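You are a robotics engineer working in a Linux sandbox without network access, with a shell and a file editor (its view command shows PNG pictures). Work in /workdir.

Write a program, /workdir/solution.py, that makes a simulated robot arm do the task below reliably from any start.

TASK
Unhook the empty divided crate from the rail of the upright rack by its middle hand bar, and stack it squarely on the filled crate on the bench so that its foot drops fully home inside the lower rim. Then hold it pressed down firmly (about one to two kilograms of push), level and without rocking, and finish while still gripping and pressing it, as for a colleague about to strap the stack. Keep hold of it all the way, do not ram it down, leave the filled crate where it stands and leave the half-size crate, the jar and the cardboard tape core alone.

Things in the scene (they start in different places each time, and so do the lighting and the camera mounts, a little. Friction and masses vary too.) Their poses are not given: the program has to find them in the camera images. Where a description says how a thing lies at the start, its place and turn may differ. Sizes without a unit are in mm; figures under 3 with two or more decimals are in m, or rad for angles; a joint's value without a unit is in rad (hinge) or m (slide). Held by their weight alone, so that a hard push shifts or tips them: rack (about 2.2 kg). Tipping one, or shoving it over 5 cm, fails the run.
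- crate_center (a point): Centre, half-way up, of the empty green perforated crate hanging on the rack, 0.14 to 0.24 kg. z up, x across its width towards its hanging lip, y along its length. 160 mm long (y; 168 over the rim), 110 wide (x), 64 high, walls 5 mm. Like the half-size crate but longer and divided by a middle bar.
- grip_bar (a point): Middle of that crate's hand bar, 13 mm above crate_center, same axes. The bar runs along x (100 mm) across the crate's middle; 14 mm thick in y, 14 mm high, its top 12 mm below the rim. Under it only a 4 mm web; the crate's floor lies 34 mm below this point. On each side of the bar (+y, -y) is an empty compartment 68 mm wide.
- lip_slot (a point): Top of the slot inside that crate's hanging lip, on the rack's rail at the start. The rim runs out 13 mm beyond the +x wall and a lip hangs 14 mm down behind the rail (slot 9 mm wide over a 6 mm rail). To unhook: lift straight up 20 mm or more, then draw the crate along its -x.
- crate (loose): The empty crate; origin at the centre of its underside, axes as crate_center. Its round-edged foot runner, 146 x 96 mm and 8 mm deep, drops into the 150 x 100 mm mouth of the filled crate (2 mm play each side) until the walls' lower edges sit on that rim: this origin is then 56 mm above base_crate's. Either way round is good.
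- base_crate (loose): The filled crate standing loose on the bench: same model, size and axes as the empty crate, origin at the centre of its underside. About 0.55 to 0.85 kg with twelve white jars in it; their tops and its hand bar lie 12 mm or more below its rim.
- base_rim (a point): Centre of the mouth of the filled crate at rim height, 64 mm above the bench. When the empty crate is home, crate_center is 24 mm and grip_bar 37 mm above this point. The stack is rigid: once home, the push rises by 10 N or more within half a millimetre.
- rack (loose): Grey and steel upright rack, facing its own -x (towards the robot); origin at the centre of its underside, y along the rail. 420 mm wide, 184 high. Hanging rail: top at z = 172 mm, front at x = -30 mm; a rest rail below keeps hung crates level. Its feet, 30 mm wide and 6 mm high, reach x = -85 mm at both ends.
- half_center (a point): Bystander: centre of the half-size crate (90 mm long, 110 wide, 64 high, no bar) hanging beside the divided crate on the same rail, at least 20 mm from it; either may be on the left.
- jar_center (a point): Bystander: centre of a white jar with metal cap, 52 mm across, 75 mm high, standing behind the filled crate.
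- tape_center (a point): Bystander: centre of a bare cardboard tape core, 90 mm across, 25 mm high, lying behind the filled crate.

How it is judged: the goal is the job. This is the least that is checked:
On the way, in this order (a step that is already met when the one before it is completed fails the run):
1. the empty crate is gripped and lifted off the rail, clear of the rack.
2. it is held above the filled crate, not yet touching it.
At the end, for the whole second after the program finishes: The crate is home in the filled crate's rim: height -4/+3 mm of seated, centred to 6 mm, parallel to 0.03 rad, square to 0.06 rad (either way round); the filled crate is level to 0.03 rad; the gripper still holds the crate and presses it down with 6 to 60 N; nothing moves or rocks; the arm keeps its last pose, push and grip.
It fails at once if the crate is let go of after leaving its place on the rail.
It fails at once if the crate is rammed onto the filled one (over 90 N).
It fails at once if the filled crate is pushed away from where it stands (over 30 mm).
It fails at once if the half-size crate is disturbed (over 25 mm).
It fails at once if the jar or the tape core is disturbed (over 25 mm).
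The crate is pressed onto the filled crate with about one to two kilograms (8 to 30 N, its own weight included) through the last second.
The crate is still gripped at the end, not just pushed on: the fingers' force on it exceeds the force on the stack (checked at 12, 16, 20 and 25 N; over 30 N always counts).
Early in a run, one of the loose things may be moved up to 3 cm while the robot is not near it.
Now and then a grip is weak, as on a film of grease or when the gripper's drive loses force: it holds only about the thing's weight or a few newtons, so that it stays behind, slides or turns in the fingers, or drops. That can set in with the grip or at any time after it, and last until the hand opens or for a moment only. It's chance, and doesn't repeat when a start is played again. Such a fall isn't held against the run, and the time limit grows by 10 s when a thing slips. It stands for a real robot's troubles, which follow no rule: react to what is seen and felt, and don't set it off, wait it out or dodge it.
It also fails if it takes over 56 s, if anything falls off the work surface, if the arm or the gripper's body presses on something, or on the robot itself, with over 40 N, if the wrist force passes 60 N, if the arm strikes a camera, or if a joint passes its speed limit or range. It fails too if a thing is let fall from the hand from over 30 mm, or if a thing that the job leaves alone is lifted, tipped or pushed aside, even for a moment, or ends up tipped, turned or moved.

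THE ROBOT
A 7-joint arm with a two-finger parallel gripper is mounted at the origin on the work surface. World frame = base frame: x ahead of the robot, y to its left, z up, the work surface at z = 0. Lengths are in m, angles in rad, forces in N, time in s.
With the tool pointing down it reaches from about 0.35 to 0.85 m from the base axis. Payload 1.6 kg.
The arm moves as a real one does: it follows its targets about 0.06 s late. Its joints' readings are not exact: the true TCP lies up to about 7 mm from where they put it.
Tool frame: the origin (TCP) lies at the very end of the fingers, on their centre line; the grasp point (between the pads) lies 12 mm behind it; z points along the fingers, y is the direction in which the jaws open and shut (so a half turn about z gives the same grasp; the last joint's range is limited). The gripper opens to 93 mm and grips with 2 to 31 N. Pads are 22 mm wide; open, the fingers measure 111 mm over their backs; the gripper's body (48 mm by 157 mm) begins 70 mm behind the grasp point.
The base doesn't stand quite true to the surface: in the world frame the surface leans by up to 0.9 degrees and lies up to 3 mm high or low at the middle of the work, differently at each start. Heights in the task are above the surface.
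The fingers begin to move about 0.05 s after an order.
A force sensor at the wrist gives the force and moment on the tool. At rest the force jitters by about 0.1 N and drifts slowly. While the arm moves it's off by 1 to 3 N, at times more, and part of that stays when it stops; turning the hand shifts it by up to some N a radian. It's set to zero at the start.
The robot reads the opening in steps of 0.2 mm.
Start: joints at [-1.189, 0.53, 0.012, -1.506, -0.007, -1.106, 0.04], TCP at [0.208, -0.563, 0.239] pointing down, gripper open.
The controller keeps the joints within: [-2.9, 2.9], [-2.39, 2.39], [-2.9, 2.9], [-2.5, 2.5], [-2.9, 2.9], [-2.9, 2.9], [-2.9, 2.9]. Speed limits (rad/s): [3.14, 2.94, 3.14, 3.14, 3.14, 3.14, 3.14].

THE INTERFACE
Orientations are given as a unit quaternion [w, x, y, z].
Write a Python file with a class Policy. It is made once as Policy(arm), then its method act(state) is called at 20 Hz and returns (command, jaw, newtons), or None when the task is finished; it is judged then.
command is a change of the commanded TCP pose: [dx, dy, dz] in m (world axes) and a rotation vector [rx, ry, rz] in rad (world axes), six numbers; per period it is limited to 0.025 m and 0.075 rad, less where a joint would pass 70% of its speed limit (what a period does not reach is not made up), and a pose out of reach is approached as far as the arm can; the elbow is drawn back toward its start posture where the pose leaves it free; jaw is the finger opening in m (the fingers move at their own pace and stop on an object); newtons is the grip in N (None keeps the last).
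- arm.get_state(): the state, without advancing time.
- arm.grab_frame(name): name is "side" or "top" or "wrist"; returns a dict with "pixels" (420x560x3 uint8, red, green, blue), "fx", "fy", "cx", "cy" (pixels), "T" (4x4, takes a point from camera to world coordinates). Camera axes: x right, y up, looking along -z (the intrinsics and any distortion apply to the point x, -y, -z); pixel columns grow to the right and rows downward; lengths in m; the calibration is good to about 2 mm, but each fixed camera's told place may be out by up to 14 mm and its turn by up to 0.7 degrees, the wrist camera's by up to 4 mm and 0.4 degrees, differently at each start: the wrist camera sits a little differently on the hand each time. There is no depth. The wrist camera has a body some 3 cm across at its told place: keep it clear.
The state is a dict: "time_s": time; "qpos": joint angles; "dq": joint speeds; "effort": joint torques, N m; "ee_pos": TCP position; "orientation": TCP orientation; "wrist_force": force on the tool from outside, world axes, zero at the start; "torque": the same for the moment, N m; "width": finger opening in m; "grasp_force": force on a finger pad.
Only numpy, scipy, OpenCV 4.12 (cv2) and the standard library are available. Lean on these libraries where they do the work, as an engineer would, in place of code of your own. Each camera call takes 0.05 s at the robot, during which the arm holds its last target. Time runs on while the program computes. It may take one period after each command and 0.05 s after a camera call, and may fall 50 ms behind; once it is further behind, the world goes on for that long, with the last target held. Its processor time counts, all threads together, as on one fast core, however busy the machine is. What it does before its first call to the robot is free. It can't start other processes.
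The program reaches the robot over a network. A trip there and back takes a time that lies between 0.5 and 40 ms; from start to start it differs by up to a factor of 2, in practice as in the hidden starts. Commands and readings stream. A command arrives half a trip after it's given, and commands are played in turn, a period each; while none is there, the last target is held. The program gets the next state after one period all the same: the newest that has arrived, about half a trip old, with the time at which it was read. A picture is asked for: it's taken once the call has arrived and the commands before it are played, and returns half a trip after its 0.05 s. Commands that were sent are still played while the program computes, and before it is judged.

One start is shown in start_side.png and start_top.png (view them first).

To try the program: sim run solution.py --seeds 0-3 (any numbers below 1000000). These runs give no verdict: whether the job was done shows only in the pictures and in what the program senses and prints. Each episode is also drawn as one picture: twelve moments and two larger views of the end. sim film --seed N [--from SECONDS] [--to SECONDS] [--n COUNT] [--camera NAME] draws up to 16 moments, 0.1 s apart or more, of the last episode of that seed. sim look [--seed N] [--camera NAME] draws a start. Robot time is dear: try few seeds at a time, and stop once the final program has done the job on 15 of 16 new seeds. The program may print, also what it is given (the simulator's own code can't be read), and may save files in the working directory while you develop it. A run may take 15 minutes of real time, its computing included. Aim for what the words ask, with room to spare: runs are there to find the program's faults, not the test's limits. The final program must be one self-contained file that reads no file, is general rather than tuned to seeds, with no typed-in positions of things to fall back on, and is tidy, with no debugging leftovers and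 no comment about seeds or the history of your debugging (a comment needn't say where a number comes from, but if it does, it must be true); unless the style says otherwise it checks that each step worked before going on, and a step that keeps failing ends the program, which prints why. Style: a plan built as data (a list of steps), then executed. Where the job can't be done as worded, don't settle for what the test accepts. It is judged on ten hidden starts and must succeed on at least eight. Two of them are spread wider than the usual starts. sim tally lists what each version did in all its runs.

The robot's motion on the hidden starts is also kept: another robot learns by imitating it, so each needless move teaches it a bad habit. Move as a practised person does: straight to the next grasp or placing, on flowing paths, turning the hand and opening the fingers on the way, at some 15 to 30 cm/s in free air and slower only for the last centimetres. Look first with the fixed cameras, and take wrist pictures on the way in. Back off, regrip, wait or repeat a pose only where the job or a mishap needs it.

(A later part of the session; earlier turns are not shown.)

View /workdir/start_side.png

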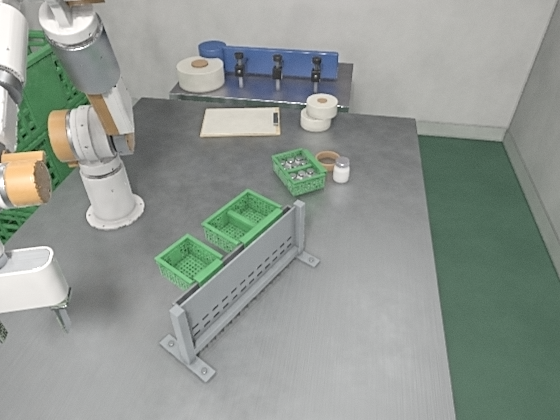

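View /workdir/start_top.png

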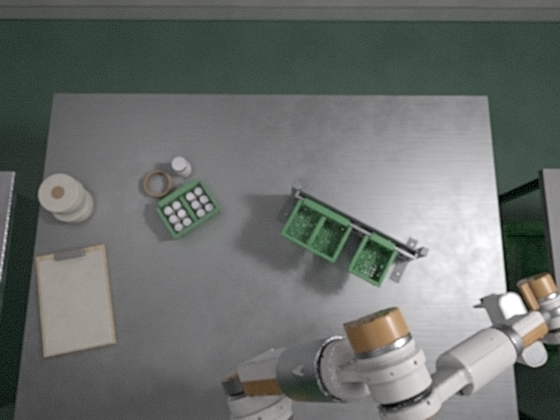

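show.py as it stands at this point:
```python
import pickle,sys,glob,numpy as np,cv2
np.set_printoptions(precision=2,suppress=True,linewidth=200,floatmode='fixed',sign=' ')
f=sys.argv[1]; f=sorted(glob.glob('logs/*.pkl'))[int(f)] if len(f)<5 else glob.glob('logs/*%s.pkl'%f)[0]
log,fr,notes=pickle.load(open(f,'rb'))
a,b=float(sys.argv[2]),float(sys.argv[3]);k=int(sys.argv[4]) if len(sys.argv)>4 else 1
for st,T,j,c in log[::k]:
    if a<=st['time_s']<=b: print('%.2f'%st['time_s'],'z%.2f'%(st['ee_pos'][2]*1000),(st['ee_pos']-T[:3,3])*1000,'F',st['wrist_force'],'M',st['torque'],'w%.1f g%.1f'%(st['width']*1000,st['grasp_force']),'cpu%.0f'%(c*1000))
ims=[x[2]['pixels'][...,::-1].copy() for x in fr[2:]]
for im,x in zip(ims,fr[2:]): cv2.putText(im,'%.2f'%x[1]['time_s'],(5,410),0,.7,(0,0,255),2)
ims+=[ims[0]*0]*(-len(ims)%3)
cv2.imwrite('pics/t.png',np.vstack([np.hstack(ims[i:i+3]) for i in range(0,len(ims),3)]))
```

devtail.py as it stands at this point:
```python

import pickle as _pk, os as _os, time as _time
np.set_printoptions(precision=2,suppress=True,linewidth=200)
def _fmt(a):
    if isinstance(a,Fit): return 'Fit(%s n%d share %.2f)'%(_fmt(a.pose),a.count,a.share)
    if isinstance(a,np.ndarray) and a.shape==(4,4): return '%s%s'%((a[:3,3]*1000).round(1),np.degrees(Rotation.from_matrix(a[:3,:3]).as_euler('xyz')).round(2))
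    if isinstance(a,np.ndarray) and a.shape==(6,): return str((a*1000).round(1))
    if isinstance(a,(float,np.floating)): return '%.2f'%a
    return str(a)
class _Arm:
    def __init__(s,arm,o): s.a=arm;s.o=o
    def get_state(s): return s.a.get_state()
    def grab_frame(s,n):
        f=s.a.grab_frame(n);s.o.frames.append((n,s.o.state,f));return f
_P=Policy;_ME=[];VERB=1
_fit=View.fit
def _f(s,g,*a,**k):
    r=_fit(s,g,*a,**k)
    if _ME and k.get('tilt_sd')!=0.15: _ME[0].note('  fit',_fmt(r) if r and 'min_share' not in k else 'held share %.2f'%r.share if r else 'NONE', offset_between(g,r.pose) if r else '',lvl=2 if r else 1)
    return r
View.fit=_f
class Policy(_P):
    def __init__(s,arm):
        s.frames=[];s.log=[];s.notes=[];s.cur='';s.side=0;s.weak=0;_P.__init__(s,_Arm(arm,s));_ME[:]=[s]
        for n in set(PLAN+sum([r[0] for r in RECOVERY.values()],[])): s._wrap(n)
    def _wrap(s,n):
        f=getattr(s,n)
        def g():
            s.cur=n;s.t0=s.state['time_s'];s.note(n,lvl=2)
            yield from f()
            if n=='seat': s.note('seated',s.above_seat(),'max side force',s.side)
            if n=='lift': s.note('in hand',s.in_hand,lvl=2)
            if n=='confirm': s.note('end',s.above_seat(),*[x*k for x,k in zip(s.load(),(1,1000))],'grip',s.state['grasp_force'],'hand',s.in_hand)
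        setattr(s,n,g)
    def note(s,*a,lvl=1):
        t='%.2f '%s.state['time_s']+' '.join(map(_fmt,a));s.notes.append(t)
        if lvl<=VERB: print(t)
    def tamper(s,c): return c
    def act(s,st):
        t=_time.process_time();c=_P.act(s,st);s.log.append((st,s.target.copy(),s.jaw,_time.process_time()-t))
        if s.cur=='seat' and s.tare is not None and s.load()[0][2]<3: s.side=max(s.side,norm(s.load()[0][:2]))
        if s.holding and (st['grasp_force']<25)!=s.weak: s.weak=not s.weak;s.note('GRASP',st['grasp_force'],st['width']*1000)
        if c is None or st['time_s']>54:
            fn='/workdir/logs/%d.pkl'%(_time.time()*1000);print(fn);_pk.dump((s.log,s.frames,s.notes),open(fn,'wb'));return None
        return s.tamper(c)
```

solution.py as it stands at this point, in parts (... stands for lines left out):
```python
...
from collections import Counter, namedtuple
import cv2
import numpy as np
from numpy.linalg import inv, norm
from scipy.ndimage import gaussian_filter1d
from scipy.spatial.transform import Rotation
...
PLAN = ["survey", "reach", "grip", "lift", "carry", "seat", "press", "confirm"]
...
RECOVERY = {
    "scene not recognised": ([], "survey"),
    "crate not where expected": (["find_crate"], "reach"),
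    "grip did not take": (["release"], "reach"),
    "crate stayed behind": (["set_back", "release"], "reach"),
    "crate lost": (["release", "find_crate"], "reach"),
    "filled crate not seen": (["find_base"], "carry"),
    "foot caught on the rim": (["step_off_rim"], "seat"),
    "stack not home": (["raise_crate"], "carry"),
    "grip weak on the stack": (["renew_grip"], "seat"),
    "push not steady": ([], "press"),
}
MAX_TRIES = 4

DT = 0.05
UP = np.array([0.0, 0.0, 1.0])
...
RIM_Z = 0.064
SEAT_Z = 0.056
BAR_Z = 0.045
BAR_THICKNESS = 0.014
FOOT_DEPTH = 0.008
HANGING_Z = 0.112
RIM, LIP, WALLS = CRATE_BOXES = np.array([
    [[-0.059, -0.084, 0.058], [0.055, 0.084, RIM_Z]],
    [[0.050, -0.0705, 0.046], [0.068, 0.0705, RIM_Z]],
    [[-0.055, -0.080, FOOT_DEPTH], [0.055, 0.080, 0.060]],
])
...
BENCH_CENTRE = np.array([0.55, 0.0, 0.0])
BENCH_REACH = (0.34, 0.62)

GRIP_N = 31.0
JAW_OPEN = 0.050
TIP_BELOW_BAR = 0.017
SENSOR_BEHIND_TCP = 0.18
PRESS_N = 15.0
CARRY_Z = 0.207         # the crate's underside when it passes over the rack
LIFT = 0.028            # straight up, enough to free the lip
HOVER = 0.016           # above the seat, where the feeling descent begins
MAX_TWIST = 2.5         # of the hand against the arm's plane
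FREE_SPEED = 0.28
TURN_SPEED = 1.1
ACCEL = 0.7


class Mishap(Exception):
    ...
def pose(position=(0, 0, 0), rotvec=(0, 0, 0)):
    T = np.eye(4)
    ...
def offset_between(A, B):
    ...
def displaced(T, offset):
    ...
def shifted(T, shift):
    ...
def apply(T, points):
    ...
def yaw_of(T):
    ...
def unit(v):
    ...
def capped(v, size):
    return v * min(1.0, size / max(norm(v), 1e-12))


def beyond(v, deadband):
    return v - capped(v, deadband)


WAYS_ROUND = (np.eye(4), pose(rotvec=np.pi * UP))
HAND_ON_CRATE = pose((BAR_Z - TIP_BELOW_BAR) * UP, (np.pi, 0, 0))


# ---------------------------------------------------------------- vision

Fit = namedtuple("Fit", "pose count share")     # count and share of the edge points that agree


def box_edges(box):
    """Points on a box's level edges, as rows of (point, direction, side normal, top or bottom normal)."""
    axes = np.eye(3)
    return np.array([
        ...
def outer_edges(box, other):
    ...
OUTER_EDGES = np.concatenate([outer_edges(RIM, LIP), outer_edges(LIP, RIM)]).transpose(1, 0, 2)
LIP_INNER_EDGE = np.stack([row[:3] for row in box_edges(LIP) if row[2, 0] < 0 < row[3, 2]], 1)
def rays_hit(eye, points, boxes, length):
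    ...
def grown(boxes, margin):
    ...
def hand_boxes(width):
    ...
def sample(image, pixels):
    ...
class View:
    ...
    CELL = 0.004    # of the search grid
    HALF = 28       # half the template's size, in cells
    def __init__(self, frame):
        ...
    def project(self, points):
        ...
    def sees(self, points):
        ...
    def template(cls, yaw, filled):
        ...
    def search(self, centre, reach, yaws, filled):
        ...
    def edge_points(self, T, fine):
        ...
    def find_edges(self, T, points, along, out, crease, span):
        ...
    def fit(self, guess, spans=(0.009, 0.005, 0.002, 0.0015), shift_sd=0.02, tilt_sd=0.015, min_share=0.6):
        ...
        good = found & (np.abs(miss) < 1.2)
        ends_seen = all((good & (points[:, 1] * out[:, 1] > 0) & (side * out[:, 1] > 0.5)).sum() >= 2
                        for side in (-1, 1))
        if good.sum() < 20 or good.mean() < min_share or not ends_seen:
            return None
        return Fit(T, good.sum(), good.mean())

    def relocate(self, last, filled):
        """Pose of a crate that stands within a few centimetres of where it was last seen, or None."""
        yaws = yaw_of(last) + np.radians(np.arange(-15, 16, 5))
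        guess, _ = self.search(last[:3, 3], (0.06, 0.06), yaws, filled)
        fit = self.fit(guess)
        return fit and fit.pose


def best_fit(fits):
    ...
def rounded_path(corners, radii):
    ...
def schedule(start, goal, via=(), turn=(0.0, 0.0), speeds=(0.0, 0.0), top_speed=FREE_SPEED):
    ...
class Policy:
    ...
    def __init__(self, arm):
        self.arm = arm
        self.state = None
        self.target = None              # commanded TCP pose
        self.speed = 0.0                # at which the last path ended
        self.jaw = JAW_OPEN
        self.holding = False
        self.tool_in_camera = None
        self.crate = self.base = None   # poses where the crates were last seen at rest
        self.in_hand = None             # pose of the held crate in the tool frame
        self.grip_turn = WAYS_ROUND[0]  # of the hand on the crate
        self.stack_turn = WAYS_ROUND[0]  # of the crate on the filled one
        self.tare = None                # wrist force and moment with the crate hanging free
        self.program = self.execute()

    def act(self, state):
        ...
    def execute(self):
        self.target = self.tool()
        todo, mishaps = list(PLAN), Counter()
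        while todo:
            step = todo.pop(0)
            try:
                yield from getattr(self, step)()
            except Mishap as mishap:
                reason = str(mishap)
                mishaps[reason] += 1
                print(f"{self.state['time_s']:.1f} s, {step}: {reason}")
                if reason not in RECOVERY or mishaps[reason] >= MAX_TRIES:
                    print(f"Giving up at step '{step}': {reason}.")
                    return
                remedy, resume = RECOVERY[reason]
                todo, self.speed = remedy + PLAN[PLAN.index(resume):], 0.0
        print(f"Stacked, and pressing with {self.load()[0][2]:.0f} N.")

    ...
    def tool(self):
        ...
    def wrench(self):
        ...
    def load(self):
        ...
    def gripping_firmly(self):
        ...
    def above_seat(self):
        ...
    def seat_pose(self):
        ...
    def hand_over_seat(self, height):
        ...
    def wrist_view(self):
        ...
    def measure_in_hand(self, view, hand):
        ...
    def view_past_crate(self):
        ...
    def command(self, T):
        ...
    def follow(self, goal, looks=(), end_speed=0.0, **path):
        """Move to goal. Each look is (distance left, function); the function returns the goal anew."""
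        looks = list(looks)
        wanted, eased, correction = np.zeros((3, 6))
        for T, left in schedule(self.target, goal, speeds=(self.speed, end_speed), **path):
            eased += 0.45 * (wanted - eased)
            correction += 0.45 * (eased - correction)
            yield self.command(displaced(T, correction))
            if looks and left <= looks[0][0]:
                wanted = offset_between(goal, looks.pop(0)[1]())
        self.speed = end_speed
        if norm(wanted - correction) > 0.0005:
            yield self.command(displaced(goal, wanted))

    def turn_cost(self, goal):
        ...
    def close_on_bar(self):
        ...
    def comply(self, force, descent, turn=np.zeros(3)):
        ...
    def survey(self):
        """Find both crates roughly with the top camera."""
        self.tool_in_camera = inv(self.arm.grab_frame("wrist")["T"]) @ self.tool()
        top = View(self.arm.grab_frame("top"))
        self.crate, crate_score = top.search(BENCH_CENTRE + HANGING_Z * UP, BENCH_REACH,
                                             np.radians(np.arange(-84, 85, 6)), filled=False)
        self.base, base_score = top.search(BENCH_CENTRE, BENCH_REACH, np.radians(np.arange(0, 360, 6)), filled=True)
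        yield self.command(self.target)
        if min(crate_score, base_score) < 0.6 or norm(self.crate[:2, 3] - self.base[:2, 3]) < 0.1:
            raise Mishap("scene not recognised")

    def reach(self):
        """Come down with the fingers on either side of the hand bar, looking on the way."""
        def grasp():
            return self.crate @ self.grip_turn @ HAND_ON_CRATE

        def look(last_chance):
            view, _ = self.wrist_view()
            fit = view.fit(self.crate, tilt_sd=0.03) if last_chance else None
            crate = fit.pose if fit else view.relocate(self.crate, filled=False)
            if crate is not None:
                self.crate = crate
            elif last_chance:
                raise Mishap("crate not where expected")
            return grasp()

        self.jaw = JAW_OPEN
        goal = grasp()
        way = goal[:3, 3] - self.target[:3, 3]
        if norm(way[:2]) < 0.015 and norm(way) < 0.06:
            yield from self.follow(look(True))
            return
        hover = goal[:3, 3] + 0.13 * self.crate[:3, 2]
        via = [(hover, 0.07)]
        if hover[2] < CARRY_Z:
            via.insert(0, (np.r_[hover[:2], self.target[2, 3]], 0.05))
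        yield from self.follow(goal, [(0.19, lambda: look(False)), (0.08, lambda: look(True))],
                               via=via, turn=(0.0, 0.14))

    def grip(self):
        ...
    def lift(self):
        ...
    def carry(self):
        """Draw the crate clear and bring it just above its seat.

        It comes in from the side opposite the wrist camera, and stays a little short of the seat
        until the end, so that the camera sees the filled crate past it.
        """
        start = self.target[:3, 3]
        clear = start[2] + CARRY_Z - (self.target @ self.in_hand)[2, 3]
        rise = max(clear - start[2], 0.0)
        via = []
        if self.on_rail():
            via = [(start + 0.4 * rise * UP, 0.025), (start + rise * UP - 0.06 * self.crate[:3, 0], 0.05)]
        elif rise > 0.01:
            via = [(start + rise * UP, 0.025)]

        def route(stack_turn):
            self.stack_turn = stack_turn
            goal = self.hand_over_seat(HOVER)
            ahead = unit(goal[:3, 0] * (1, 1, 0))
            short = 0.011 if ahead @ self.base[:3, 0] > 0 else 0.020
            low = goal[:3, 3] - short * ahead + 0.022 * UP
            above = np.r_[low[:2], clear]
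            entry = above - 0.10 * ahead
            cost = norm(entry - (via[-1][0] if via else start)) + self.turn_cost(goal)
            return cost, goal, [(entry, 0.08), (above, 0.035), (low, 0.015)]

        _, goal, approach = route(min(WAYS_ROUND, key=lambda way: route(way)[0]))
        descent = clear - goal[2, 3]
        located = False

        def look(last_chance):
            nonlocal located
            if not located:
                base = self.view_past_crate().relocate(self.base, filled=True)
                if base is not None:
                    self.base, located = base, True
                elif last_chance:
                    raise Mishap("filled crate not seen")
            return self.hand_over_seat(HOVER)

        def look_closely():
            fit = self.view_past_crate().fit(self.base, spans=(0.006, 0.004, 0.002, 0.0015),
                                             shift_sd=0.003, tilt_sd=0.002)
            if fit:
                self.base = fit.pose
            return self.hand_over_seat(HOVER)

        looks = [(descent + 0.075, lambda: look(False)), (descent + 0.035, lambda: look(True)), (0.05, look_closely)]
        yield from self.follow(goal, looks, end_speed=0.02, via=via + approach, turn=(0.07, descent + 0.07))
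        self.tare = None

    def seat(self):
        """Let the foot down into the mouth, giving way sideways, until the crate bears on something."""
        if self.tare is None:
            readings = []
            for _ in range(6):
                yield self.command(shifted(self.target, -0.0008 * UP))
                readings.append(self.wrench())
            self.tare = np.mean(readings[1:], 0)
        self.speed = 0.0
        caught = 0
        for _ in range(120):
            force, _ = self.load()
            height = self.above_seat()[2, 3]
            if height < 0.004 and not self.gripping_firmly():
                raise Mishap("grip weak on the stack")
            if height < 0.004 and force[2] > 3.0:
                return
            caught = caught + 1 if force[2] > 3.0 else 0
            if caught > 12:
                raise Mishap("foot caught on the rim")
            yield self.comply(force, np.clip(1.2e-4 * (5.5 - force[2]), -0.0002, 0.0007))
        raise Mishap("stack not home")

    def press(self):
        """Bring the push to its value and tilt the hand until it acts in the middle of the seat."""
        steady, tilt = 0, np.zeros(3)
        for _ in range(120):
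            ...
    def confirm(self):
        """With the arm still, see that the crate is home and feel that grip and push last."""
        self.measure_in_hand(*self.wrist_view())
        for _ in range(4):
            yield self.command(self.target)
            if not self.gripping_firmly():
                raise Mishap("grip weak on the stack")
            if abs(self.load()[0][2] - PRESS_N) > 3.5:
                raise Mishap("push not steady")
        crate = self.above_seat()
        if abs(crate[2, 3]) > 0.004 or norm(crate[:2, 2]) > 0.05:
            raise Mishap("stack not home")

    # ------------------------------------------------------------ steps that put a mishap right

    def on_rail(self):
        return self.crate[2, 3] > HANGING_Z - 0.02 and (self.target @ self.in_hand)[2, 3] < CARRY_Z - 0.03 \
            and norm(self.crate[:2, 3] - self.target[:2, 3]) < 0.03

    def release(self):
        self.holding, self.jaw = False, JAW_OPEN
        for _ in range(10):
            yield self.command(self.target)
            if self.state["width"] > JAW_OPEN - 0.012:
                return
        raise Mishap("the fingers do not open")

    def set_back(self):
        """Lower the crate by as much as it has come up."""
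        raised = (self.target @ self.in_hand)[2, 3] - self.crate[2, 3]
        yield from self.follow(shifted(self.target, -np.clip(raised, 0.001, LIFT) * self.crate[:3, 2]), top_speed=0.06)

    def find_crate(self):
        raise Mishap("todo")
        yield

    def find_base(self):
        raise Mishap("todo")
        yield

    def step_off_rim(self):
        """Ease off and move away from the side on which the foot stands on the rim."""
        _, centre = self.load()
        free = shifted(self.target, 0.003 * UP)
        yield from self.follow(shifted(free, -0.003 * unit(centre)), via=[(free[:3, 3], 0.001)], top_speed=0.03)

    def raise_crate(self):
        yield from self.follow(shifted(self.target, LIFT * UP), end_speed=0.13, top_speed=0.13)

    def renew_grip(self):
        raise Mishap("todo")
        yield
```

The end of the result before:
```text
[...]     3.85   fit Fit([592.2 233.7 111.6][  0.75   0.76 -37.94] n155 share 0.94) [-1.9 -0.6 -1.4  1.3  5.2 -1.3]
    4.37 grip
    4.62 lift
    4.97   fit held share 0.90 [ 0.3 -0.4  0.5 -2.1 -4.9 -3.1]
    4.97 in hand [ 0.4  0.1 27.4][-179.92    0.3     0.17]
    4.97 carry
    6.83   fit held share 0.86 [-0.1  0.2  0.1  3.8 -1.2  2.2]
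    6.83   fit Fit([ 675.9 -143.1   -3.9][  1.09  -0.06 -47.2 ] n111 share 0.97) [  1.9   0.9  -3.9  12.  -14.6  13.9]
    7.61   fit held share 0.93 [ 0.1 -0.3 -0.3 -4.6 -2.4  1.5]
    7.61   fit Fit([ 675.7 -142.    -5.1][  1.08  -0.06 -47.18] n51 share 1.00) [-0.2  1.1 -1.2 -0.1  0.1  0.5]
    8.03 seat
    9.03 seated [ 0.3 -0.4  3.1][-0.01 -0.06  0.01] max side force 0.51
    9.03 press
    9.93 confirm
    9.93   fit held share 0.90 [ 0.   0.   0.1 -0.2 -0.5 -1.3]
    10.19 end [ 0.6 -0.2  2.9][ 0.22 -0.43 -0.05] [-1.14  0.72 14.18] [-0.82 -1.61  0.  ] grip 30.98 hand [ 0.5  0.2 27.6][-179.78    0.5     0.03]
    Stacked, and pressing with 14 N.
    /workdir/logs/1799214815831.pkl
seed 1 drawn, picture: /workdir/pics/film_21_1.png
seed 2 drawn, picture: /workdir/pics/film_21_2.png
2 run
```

```bash
cd /workdir; python3 - <<'E'
s=open('solution.py').read()
def rep(a,b):
    global s
    assert s.count(a)==1,(s.count(a),a)
    s=s.replace(a,b)
def between(a,b,new):
    global s
    i=s.index(a);j=s.index(b,i) if b else len(s);s=s[:i]+new+s[j:]
rep('''    "stack not home": (["raise''','''    "crate bumped into something": (["raise_crate"], "carry"),
    "stack not home": (["raise''')
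rep('PRESS_N = 15.0\n','PRESS_N = 16.0\nBUMP_N = 15.0\n')
rep('MAX_TWIST =','HOME = 0.0055           # a crate seen lower than this above its seat has its foot in the mouth\nLOOKOUT_Z = 0.27        # of the TCP, to look for a lost crate\nMAX_TWIST =')
rep('''WAYS_ROUND = (np.eye(4), pose(rotvec=np.pi * UP))
''','''HALF_TURN = pose(rotvec=np.pi * UP)
WAYS_ROUND = (np.eye(4), HALF_TURN)
SAME_OUTLINE = pose((RIM[0, 0] + LIP[1, 0], 0, 0)) @ HALF_TURN     # the lip on the other side
''')
between('    def relocate','# ------','''    def relocate(self, last, filled, either_way=False):
        """Pose of a crate that stands within a few centimetres of where it was last seen, or None."""
        yaws = yaw_of(last) + np.radians(np.arange(-15, 16, 5))
        guess, _ = self.search(last[:3, 3], (0.06, 0.06), yaws, filled)
        fit = self.fit(guess)
        if either_way:
            fit = best_fit([fit, self.fit((fit.pose if fit else guess) @ SAME_OUTLINE)])
        return fit and fit.pose

    def find_fallen(self, near):
        """Pose of an empty crate that is open side up near a point, at any height and slant, or None."""
        fits = []
        for height in (0.0, 0.5 * RIM_Z, RIM_Z, HANGING_Z):
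            guess, _ = self.search(np.r_[near[:2], height], (0.18, 0.18), ALL_YAWS, filled=False)
            for slant in ((0, 0), (0.3, 0), (-0.3, 0), (0, 0.35), (0, -0.35)):
                start = guess @ pose(RIM_Z * UP, (*slant, 0)) @ pose(-RIM_Z * UP)
                fits.append(self.fit(start, spans=(0.016, 0.012, 0.008, 0.005, 0.002), shift_sd=0.04, tilt_sd=0.2))
        fit = best_fit(f for f in fits if f and f.count > 60 and f.pose[2, 2] > 0.7)
        if fit:
            fit = best_fit([fit, self.fit(fit.pose @ SAME_OUTLINE, tilt_sd=0.2)])
        return fit and fit.pose


def best_fit(fits):
    """The fit with most edge points for it, each point against it counting double."""
    return max(filter(None, fits), key=lambda fit: fit.count * (3 - 2 / fit.share), default=None)


''')
rep('''Fit = named''','''ALL_YAWS = np.radians(np.arange(0, 360, 6))
Fit = named''')
rep('np.radians(np.arange(0, 360, 6)), filled=True','ALL_YAWS, filled=True')
rep('''        self.target = None              # commanded TCP pose
''','''        self.target = None              # commanded TCP pose
        self.home = None                # TCP pose at the start, out of the top camera's way
''')
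rep('''        self.in_hand = None  ''','''        self.hung = None                # pose of the crate on the rail
        self.in_hand = None  ''')
rep("        self.target = self.tool()\n","        self.target = self.home = self.tool()\n")
rep('''            yield self.command(displaced(T, correction))
''','''            T = displaced(T, correction)
            if self.state["wrist_force"] @ unit(self.target[:3, 3] - T[:3, 3]) > BUMP_N:
                raise Mishap("crate bumped into something" if self.holding else "crate not where expected")
            yield self.command(T)
''')
rep('''            raise Mishap("scene not recognised")
''','''            raise Mishap("scene not recognised")
        self.hung = self.crate
''')
between('''        way = goal[:3, 3] - self''','    def grip(','''        axis = self.crate[:3, 2]
        away = self.target[:3, 3] - goal[:3, 3]
        if norm(np.cross(away, axis)) < 0.015 and norm(away) < 0.09:
            yield from self.follow(look(True), top_speed=0.1)
            return
        hover = goal[:3, 3] + 0.13 * axis
        via = [(hover, 0.07)]
        if hover[2] < CARRY_Z:
            via.insert(0, (np.r_[hover[:2], self.target[2, 3]], 0.05))
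        yield from self.follow(goal, [(0.19, lambda: look(False)), (0.08, lambda: look(True))],
                               via=via, turn=(0.0, 0.14))

''')
rep('''                base = self.view_past_crate().relocate(self.base, filled=True)
                if base is not None:
''','''                base = self.view_past_crate().relocate(self.base, filled=True, either_way=True)
                if base is not None:
                    if base[:3, 0] @ self.base[:3, 0] < 0:
                        self.stack_turn = self.stack_turn @ HALF_TURN
''')
rep('''        if self.on_rail():
''','''        if self.crate[2, 3] > HANGING_Z - 0.02 and norm(self.crate[:2, 3] - start[:2]) < 0.03:
''')
between('''        caught = 0
''','    def press','''        caught = 0
        for _ in range(120):
            force, _ = self.load()
            height = self.above_seat()[2, 3]
            if height < HOME and force[2] > 3.0:
                return
            if height < 0 and not self.gripping_firmly():
                raise Mishap("grip weak on the stack")
            caught = caught + 1 if force[2] > 3.0 else 0
            if caught > 12:
                self.measure_in_hand(*self.wrist_view())
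                if self.above_seat()[2, 3] < HOME:
                    return
                raise Mishap("foot caught on the rim")
            yield self.comply(force, np.clip(1.2e-4 * (6.0 - force[2]), -0.0002, 0.0007))
        raise Mishap("stack not home")

''')
rep("abs(crate[2, 3]) > 0.004","abs(crate[2, 3]) > HOME")
between('    def on_rail','    def release','')
between('    def find_crate','    def step_off','''    def go_aside(self):
        """Take the arm out of the top camera's way. Returns that camera's picture."""
        corners = [np.r_[T[:2, 3], LOOKOUT_Z] for T in (self.target, self.home)]
        yield from self.follow(shifted(self.home, corners[1] - self.home[:3, 3]), via=[(corners[0], 0.03)],
                               turn=(0.1, 0.0))
        return View(self.arm.grab_frame("top"))

    def find_crate(self):
        """Look for the crate where it last was, then below the hand, then over the whole bench."""
        fit = self.wrist_view()[0].fit(self.crate)
        if fit and fit.share > 0.75:
            self.crate = fit.pose
            return
        base = (self.base, grown(CRATE_BOXES, 0.003))
        lookout = pose(np.r_[self.target[:2, 3], LOOKOUT_Z], yaw_of(self.target) * UP) @ pose(rotvec=(np.pi, 0, 0))
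        yield from self.follow(lookout)
        view, _ = self.wrist_view()
        view.blockers.append(base)
        crate = view.find_fallen(lookout[:3, 3])
        if crate is None:
            top = yield from self.go_aside()
            top.blockers.append(base)
            crate, score = max((top.search(BENCH_CENTRE + height * UP, BENCH_REACH, ALL_YAWS, filled=False)
                                for height in (0.0, HANGING_Z)), key=lambda match: match[1])
            if score < 0.8:
                raise Mishap("the crate is not to be seen open side up")
        self.crate = crate

        def cost(grip_turn):
            grasp = crate @ grip_turn @ HAND_ON_CRATE
            camera = (inv(self.hung) @ grasp @ inv(self.tool_in_camera))[:3, 3]
            at_rack = -0.09 < camera[0] < 0.14 and abs(camera[1]) < 0.36 and camera[2] < 0.11
            return self.turn_cost(grasp) + 0.5 * at_rack + 0.1 * (grip_turn is HALF_TURN)

        self.grip_turn = min(WAYS_ROUND, key=cost)

    def find_base(self):
        top = yield from self.go_aside()
        self.base, score = top.search(BENCH_CENTRE, BENCH_REACH, ALL_YAWS, filled=True)
        if score < 0.6:
            raise Mishap("the filled crate is not to be seen")

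''')
between('    def renew_grip',None,'''    def renew_grip(self):
        """With the crate standing in its seat, ease the fingers off the bar and close them again."""
        self.measure_in_hand(*self.wrist_view())
        yield self.command(self.target)
        if self.gripping_firmly():
            return
        crate = self.tool() @ self.in_hand
        self.holding, self.jaw = False, BAR_THICKNESS + 0.014
        for _ in range(3):
            yield self.command(self.target)
        yield from self.follow(crate @ self.grip_turn @ HAND_ON_CRATE, top_speed=0.1)
        if not (yield from self.close_on_bar()):
            raise Mishap("grip weak on the stack")
        self.in_hand = inv(self.tool()) @ crate
''')
open('solution.py','w').write(s)
d=open('devtail.py').read()
d=d.replace("s.side=0;","s.side=0;s.after=[];").replace("""        if c is None or""","""        if c is None and s.cur=='confirm' and len(s.after)<20:
            s.after.append(s.load()[0][2]);return np.zeros(6),s.jaw,None
        if s.after: print('last second push %.1f..%.1f'%(min(s.after),max(s.after)))
        if c is None or""")
open('devtail.py','w').write(d)
E
cat solution.py devtail.py > dev.py; sim run dev.py --seeds 4-11 | grep -v drawn
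```

```text
seed 4: ran (13.05 s, 0.06 s of it while the program computed)
  peaks (forces smoothed over 0.04 s; joint_speed as a share of its limit): {'wrist_N': 14.15, 'joint_speed': 0.31}
  printed:
    9.87 seated [ 0.2 -0.4  2.1][-0.   -0.08  0.  ] max side force 0.55
    10.73 end [0.6 0.  1.9][ 0.86 -0.56  0.03] [-1.23  0.63 14.96] [ 1.3   7.93 -0.  ] grip 31.00 hand [-0.1 -0.8 29.1][-179.29   -0.01    0.04]
    Stacked, and pressing with 15 N.
    last second push 14.6..15.0
    /workdir/logs/1799214957899.pkl
seed 5: ran (13.27 s, 0.05 s of it while the program computed)
  peaks (forces smoothed over 0.04 s; joint_speed as a share of its limit): {'wrist_N': 14.53, 'joint_speed': 0.25}
  printed:
    7.88 seated [ 0.4 -0.4  2. ][ 0.01 -0.07 -0.  ] max side force 0.52
    10.4 s, confirm: push not steady
    10.94 end [-0.1 -0.1  1.7][ 0.87  0.42 -0.09] [-0.49 -0.33 15.88] [-8.26  7.19  0.  ] grip 31.00 hand [-1.1  0.4 18.2][-179.75   -0.48    0.22]
    Stacked, and pressing with 16 N.
    last second push 15.9..16.9
    /workdir/logs/1799214974957.pkl
seed 6: ran (12.78 s, 0.05 s of it while the program computed)
  peaks (forces smoothed over 0.04 s; joint_speed as a share of its limit): {'wrist_N': 13.66, 'joint_speed': 0.3}
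  printed:
    5.67 GRASP 24.64 13.74
    5.77 GRASP 31.00 13.74
    9.33 seated [ 0.1 -0.2  2.2][-0.01  0.01  0.  ] max side force 0.38
    10.46 end [ 0.8 -0.   2.1][ 0.52 -0.46  0.07] [-1.34  0.87 15.04] [ 5.42  0.97 -0.  ] grip 31.00 hand [-1.8  0.4 32.3][-179.44   -1.35    0.06]
    Stacked, and pressing with 15 N.
    last second push 15.0..15.4
    /workdir/logs/1799214960898.pkl
seed 7: ran (11.96 s, 0.07 s of it while the program computed)
  peaks (forces smoothed over 0.04 s; joint_speed as a share of its limit): {'wrist_N': 14.06, 'joint_speed': 0.23}
  printed:
    3.12   fit NONE 
    8.43 seated [-0.2 -0.2  1.7][-0.03 -0.06  0.  ] max side force 0.48
    9.64 end [ 0.3 -1.8  1.4][-1.02 -0.51 -0.02] [-1.15 -0.48 15.32] [-0.    3.03  0.  ] grip 30.99 hand [-0.6 -1.4 29.1][179.79   0.22  -0.14]
    Stacked, and pressing with 15 N.
    last second push 15.1..15.7
    /workdir/logs/1799214957209.pkl
seed 8: ran (11.45 s, 0.07 s of it while the program computed)
  peaks (forces smoothed over 0.04 s; joint_speed as a share of its limit): {'wrist_N': 14.45, 'joint_speed': 0.27}
  printed:
    8.30 seated [ 0.2 -0.6  2.7][-0.02 -0.07 -0.03] max side force 0.89
    9.12 end [ 1.  -0.4  2.4][ 0.49 -0.61 -0.02] [-1.51 -0.24 15.19] [ 2.19  8.65 -0.  ] grip 31.00 hand [-0.1 -2.1 28.1][-179.54    0.22    0.19]
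    Stacked, and pressing with 15 N.
    last second push 15.1..15.6
    /workdir/logs/1799214978773.pkl
seed 9: ran (10.98 s)
  peaks (forces smoothed over 0.04 s; joint_speed as a share of its limit): {'wrist_N': 13.28, 'joint_speed': 0.23}
  printed:
    7.55 seated [ 0.2 -0.2  3. ][-0.01 -0.02  0.  ] max side force 0.97
    8.67 end [0.9 0.4 3. ][ 0.57 -0.48  0.08] [-0.82  0.45 14.83] [-2.37  4.27  0.  ] grip 30.98 hand [-1.   0.9 27.8][-179.54    0.16    0.04]
    Stacked, and pressing with 15 N.
    last second push 14.8..15.8
    /workdir/logs/1799214978732.pkl
seed 10: ran (13.27 s, 0.06 s of it while the program computed)
  peaks (forces smoothed over 0.04 s; joint_speed as a share of its limit): {'wrist_N': 13.27, 'joint_speed': 0.23}
  printed:
    9.83 seated [0.3 0.  1.6][ 0.01 -0.06  0.  ] max side force 0.67
    10.95 end [0.7 1.  1.4][ 0.52 -0.21 -0.07] [-0.78  1.15 15.17] [-7.04 -2.61  0.  ] grip 30.98 hand [-0.5 -3.4 29.3][-179.31   -0.16    0.12]
    Stacked, and pressing with 15 N.
    last second push 15.0..15.5
    /workdir/logs/1799214982582.pkl
seed 11: ran (13.02 s, 0.09 s of it while the program computed)
  peaks (forces smoothed over 0.04 s; joint_speed as a share of its limit): {'wrist_N': 13.34, 'joint_speed': 0.26}
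  printed:
    9.72 seated [0.3 0.3 5.4][ 0.   -0.06 -0.  ] max side force 0.48
    10.70 end [-0.5  0.7  5.3][ 0.04  0.75 -0.07] [-1.47  0.43 14.95] [ 1.36  2.67 -0.  ] grip 30.97 hand [ 0.8  0.8 26.3][179.77  -0.02   0.24]
    Stacked, and pressing with 15 N.
    last second push 14.7..15.2
    /workdir/logs/1799214999327.pkl
8 run
```

```bash
cd /workdir; cat > notes.py <<'E'
import pickle,sys,glob
print('\n'.join(pickle.load(open(glob.glob('logs/*%s.pkl'%sys.argv[1])[0],'rb'))[2]))
E
python3 show.py 974957 7.7 11 2; python3 show.py 960898 5.4 6.0; python3 notes.py 999327; python3 show.py 999327 9.2 10.7 2
```

View /workdir/pics/t.png

```text
7.78 z85.00 [ 0.22 -0.25  2.03] F [ 0.06 -0.51 -1.25] M [-0.01  0.02  0.01] w13.7 g31.0 cpu0
7.88 z83.82 [ 0.27 -0.36  1.84] F [-0.24  0.00  4.87] M [ 0.05  0.09  0.01] w13.7 g31.0 cpu3
7.98 z83.13 [ 0.39 -0.46  1.92] F [-0.66 -0.31  4.45] M [-0.01  0.07  0.01] w13.7 g31.0 cpu0
8.08 z82.30 [ 0.38 -0.48  1.87] F [-0.24 -0.74  4.47] M [-0.03  0.03 -0.00] w13.7 g31.0 cpu0
8.18 z81.31 [ 0.34 -0.44  1.66] F [-0.05 -0.79  4.44] M [-0.04  0.00  0.01] w13.5 g31.0 cpu0
8.28 z80.31 [ 0.25 -0.39  1.44] F [-0.11 -0.42  4.42] M [-0.04 -0.01  0.00] w13.5 g31.0 cpu1
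8.38 z79.39 [ 0.18 -0.35  1.30] F [ 0.12 -0.16  4.28] M [-0.03 -0.02 -0.00] w13.5 g31.0 cpu0
8.48 z78.54 [ 0.11 -0.32  1.21] F [ 0.06 -0.42  4.60] M [ 0.00 -0.05  0.00] w13.3 g31.0 cpu0
8.58 z77.73 [ 0.07 -0.27  1.16] F [ 0.55 -0.21  4.72] M [ 0.03 -0.08 -0.00] w13.3 g31.0 cpu0
8.68 z77.00 [ 0.08 -0.19  1.20] F [ 0.55 -0.29  4.55] M [ 0.08 -0.10 -0.00] w13.1 g31.0 cpu0
8.78 z76.21 [-0.02 -0.10  1.25] F [ 0.66 -0.40  2.80] M [-0.00 -0.08 -0.00] w13.1 g32.5 cpu0
8.88 z75.32 [-0.17  0.02  1.08] F [ 0.05 -0.51  5.29] M [ 0.02 -0.07 -0.01] w13.1 g31.0 cpu0
8.98 z74.58 [-0.12  0.19  1.08] F [-0.68 -1.09  4.89] M [-0.05  0.05 -0.02] w13.1 g31.0 cpu1
9.08 z74.06 [ 0.29  0.34  1.31] F [-1.83 -1.33  4.99] M [-0.14  0.22 -0.02] w13.1 g31.0 cpu0
9.18 z73.58 [ 0.63  0.34  1.11] F [-3.59 -0.40 13.97] M [ 0.03  0.51 -0.01] w13.1 g31.0 cpu0
9.28 z73.56 [ 1.16  0.20  1.12] F [-4.07  1.12 13.86] M [ 0.24  0.60  0.02] w13.1 g31.0 cpu0
9.38 z73.56 [ 1.48  0.04  1.23] F [-2.70  1.14 12.14] M [ 0.19  0.36  0.02] w13.1 g31.0 cpu2
9.48 z73.56 [ 1.65 -0.07  1.44] F [-1.64  0.59 11.69] M [ 0.16  0.22  0.03] w13.1 g31.0 cpu1
9.58 z73.55 [ 1.78 -0.15  1.62] F [-1.60  0.45 11.67] M [ 0.15  0.21  0.03] w13.1 g31.0 cpu0
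9.68 z73.56 [ 1.86 -0.17  1.84] F [-1.08  0.24 11.47] M [ 0.14  0.18  0.03] w13.1 g31.0 cpu0
9.78 z73.56 [ 1.91 -0.19  2.08] F [-0.85  0.23 11.00] M [ 0.12  0.17  0.03] w13.1 g31.0 cpu0
9.88 z73.56 [ 1.98 -0.23  2.31] F [-1.00  0.59 11.54] M [ 0.13  0.18  0.02] w13.1 g31.0 cpu0
9.98 z73.53 [ 2.04 -0.28  2.39] F [-0.93  0.37 13.13] M [ 0.13  0.18  0.04] w13.1 g31.0 cpu1
10.08 z73.53 [ 2.08 -0.30  2.45] F [-0.75  0.23 13.47] M [ 0.13  0.16  0.03] w13.1 g31.0 cpu1
10.26 z73.52 [ 2.07 -0.31  2.44] F [-0.30  0.45 13.67] M [ 0.14  0.11  0.02] w13.1 g31.0 cpu0
10.36 z73.51 [ 2.07 -0.30  2.43] F [  0.10   0.53  14.05] M [ 0.15  0.05  0.01] w13.1 g31.0 cpu0
10.46 z73.26 [ 1.98 -0.34  2.32] F [-1.05  0.26 16.16] M [ 0.26  0.35  0.00] w13.1 g31.0 cpu0
10.56 z73.27 [ 1.93 -0.32  2.33] F [-0.27 -0.84 14.30] M [ 0.07  0.22 -0.02] w13.1 g31.0 cpu0
10.66 z73.27 [ 1.89 -0.27  2.35] F [-0.17 -1.61 13.71] M [-0.06  0.18 -0.04] w13.1 g31.0 cpu14
10.84 z73.27 [ 1.88 -0.27  2.35] F [-0.41 -1.21 14.48] M [-0.01  0.17 -0.04] w13.1 g31.0 cpu1
10.94 z73.27 [ 1.88 -0.27  2.35] F [-0.60 -0.56 14.05] M [ 0.10  0.20 -0.02] w13.1 g31.0 cpu3
5.42 z207.65 [ 24.73   7.46 -15.41] F [ 0.74 -0.47 -1.77] M [ 0.02 -0.09 -0.02] w13.7 g31.0 cpu1
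5.47 z215.16 [ 22.18  11.59 -12.20] F [ 1.06  0.60 -0.98] M [ 0.05 -0.04 -0.02] w13.7 g31.0 cpu0
5.52 z221.71 [16.80 15.79 -9.04] F [-0.74  0.59 -0.56] M [ 0.05  0.08 -0.01] w13.7 g31.0 cpu0
5.57 z227.56 [11.52 20.02 -5.76] F [-1.00 -0.30 -0.95] M [ 0.02  0.13 -0.01] w13.7 g31.0 cpu1
5.62 z232.41 [ 7.41 25.14 -2.63] F [-1.11  1.20 -0.64] M [ 0.05  0.10 -0.01] w13.7 g31.0 cpu0
5.67 z235.93 [  3.71  30.87   0.14] F [-1.19  0.56 -0.56] M [ 0.06  0.08 -0.00] w13.7 g24.6 cpu0
5.72 z238.12 [  0.40  35.50   2.30] F [-1.30  1.10 -0.27] M [ 0.08  0.07 -0.02] w14.0 g15.4 cpu0
5.77 z238.92 [-1.52 37.54  3.10] F [-2.48  0.78 -0.78] M [ 0.08  0.09 -0.02] w13.7 g31.0 cpu0
5.82 z238.59 [-2.05 37.14  2.77] F [-2.04  0.31 -1.09] M [ 0.04  0.06 -0.01] w13.7 g31.0 cpu0
5.87 z237.61 [-1.70 35.53  1.80] F [-0.81  0.41 -1.88] M [ 0.00  0.02 -0.01] w13.7 g31.0 cpu1
5.92 z236.54 [-1.34 34.09  0.74] F [-0.57 -0.21 -1.81] M [-0.03  0.02 -0.02] w13.7 g31.0 cpu0
5.97 z235.74 [-1.18 33.31 -0.05] F [-0.43  0.27 -1.48] M [-0.02  0.02 -0.02] w13.7 g31.0 cpu0
0.00 survey
0.28 reach
3.38   fit Fit([519.9 282.8 106.7][ -0.08  -0.52 -34.78] n136 share 0.77) [ 1.9  2.8 -5.3 -6.4 -6.6 21.2]
3.91   fit Fit([517.4 282.1 102.5][ -0.09   0.25 -34.91] n158 share 0.96) [-2.5 -0.7 -4.3  7.5 11.3 -2.2]
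4.43 grip
4.68 lift
5.03   fit held share 0.96 [ 0.3 -0.8  1.5  0.5 -3.9 -0.3]
5.03 in hand [ 0.7  0.5 26.5][-179.85    0.16    0.02]
5.03 carry
7.61   fit held share 0.93 [-0.5 -0.3 -0.  -5.6  2.9 -3.1]
7.61   fit Fit([718.9 -59.3  -7.1][  -0.15    0.49 -139.89] n95 share 0.98) [  0.9  -3.3  -7.1   7.6  -4.7 -33. ]
7.61   fit Fit([712.2 -65.2  -7.3][ 0.03 -0.64 40.16] n86 share 0.87) [ 0.1 -0.  -0.1  0.1 -3.4  0.9]
8.43   fit held share 0.94 [ 0.1  0.   0.   1.6  0.3 -0. ]
8.43   fit Fit([719.3 -57.9  -8.1][  -0.15    0.49 -139.71] n65 share 0.98) [ 0.4  1.5 -1.   0.1  0.   3.2]
8.87 seat
9.72 seated [0.3 0.3 5.4][ 0.   -0.06 -0.  ] max side force 0.48
9.72 press
10.42 confirm
10.42   fit held share 0.94 [ 0.1  0.4  0.2 11.  -1.4 -0.6]
10.70 end [-0.5  0.7  5.3][ 0.04  0.75 -0.07] [-1.47  0.43 14.95] [ 1.36  2.67 -0.  ] grip 30.97 hand [ 0.8  0.8 26.3][179.77  -0.02   0.24]
9.22 z88.26 [ 0.90  0.07  3.95] F [-0.02 -0.14 -1.57] M [ 0.01 -0.00 -0.00] w13.7 g31.0 cpu0
9.32 z86.12 [ 0.43 -0.01  3.22] F [-0.33  0.16 -1.72] M [ 0.00  0.01  0.00] w13.7 g31.0 cpu0
9.42 z84.15 [ 0.19 -0.06  2.65] F [-0.09  0.15 -1.56] M [ 0.00 -0.00 -0.01] w13.7 g31.0 cpu0
9.52 z82.51 [ 0.08 -0.07  2.40] F [ 0.05  0.21 -1.72] M [-0.00 -0.01 -0.01] w13.7 g31.0 cpu0
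9.62 z81.03 [ 0.04 -0.09  2.33] F [-0.36 -0.03 -1.68] M [-0.00 -0.01 -0.00] w13.7 g31.0 cpu0
9.72 z79.85 [ 0.09 -0.26  2.21] F [-1.96  0.71  5.19] M [ 0.13  0.22  0.00] w13.7 g31.0 cpu1
9.82 z79.47 [ 0.79 -0.50  2.36] F [-3.52  1.22 12.00] M [ 0.29  0.43 -0.05] w13.7 g31.0 cpu2
9.92 z79.48 [ 1.37 -0.68  2.48] F [-4.49  1.17 12.94] M [ 0.29  0.60 -0.05] w13.7 g31.0 cpu2
10.02 z79.50 [ 1.69 -0.77  2.77] F [-2.37  0.39 10.73] M [ 0.18  0.29 -0.06] w13.7 g31.0 cpu0
10.12 z79.51 [ 1.80 -0.80  3.08] F [-1.32  0.40 10.64] M [ 0.16  0.14 -0.05] w13.7 g31.0 cpu0
10.22 z79.49 [ 1.95 -0.86  3.25] F [-1.97  0.61 12.59] M [ 0.20  0.28 -0.06] w13.7 g31.0 cpu0
10.32 z79.50 [ 2.16 -0.93  3.32] F [-2.33  0.71 13.61] M [ 0.21  0.33 -0.06] w13.7 g31.0 cpu0
10.42 z79.50 [ 2.25 -0.96  3.38] F [-2.00  0.62 13.07] M [ 0.18  0.25 -0.05] w13.7 g31.0 cpu17
10.60 z79.51 [ 2.26 -0.97  3.39] F [-1.78  0.81 13.40] M [ 0.24  0.24 -0.04] w13.7 g31.0 cpu0
10.70 z79.51 [ 2.25 -0.97  3.38] F [-1.77  0.32 13.28] M [ 0.16  0.23 -0.05] w13.7 g31.0 cpu3
```

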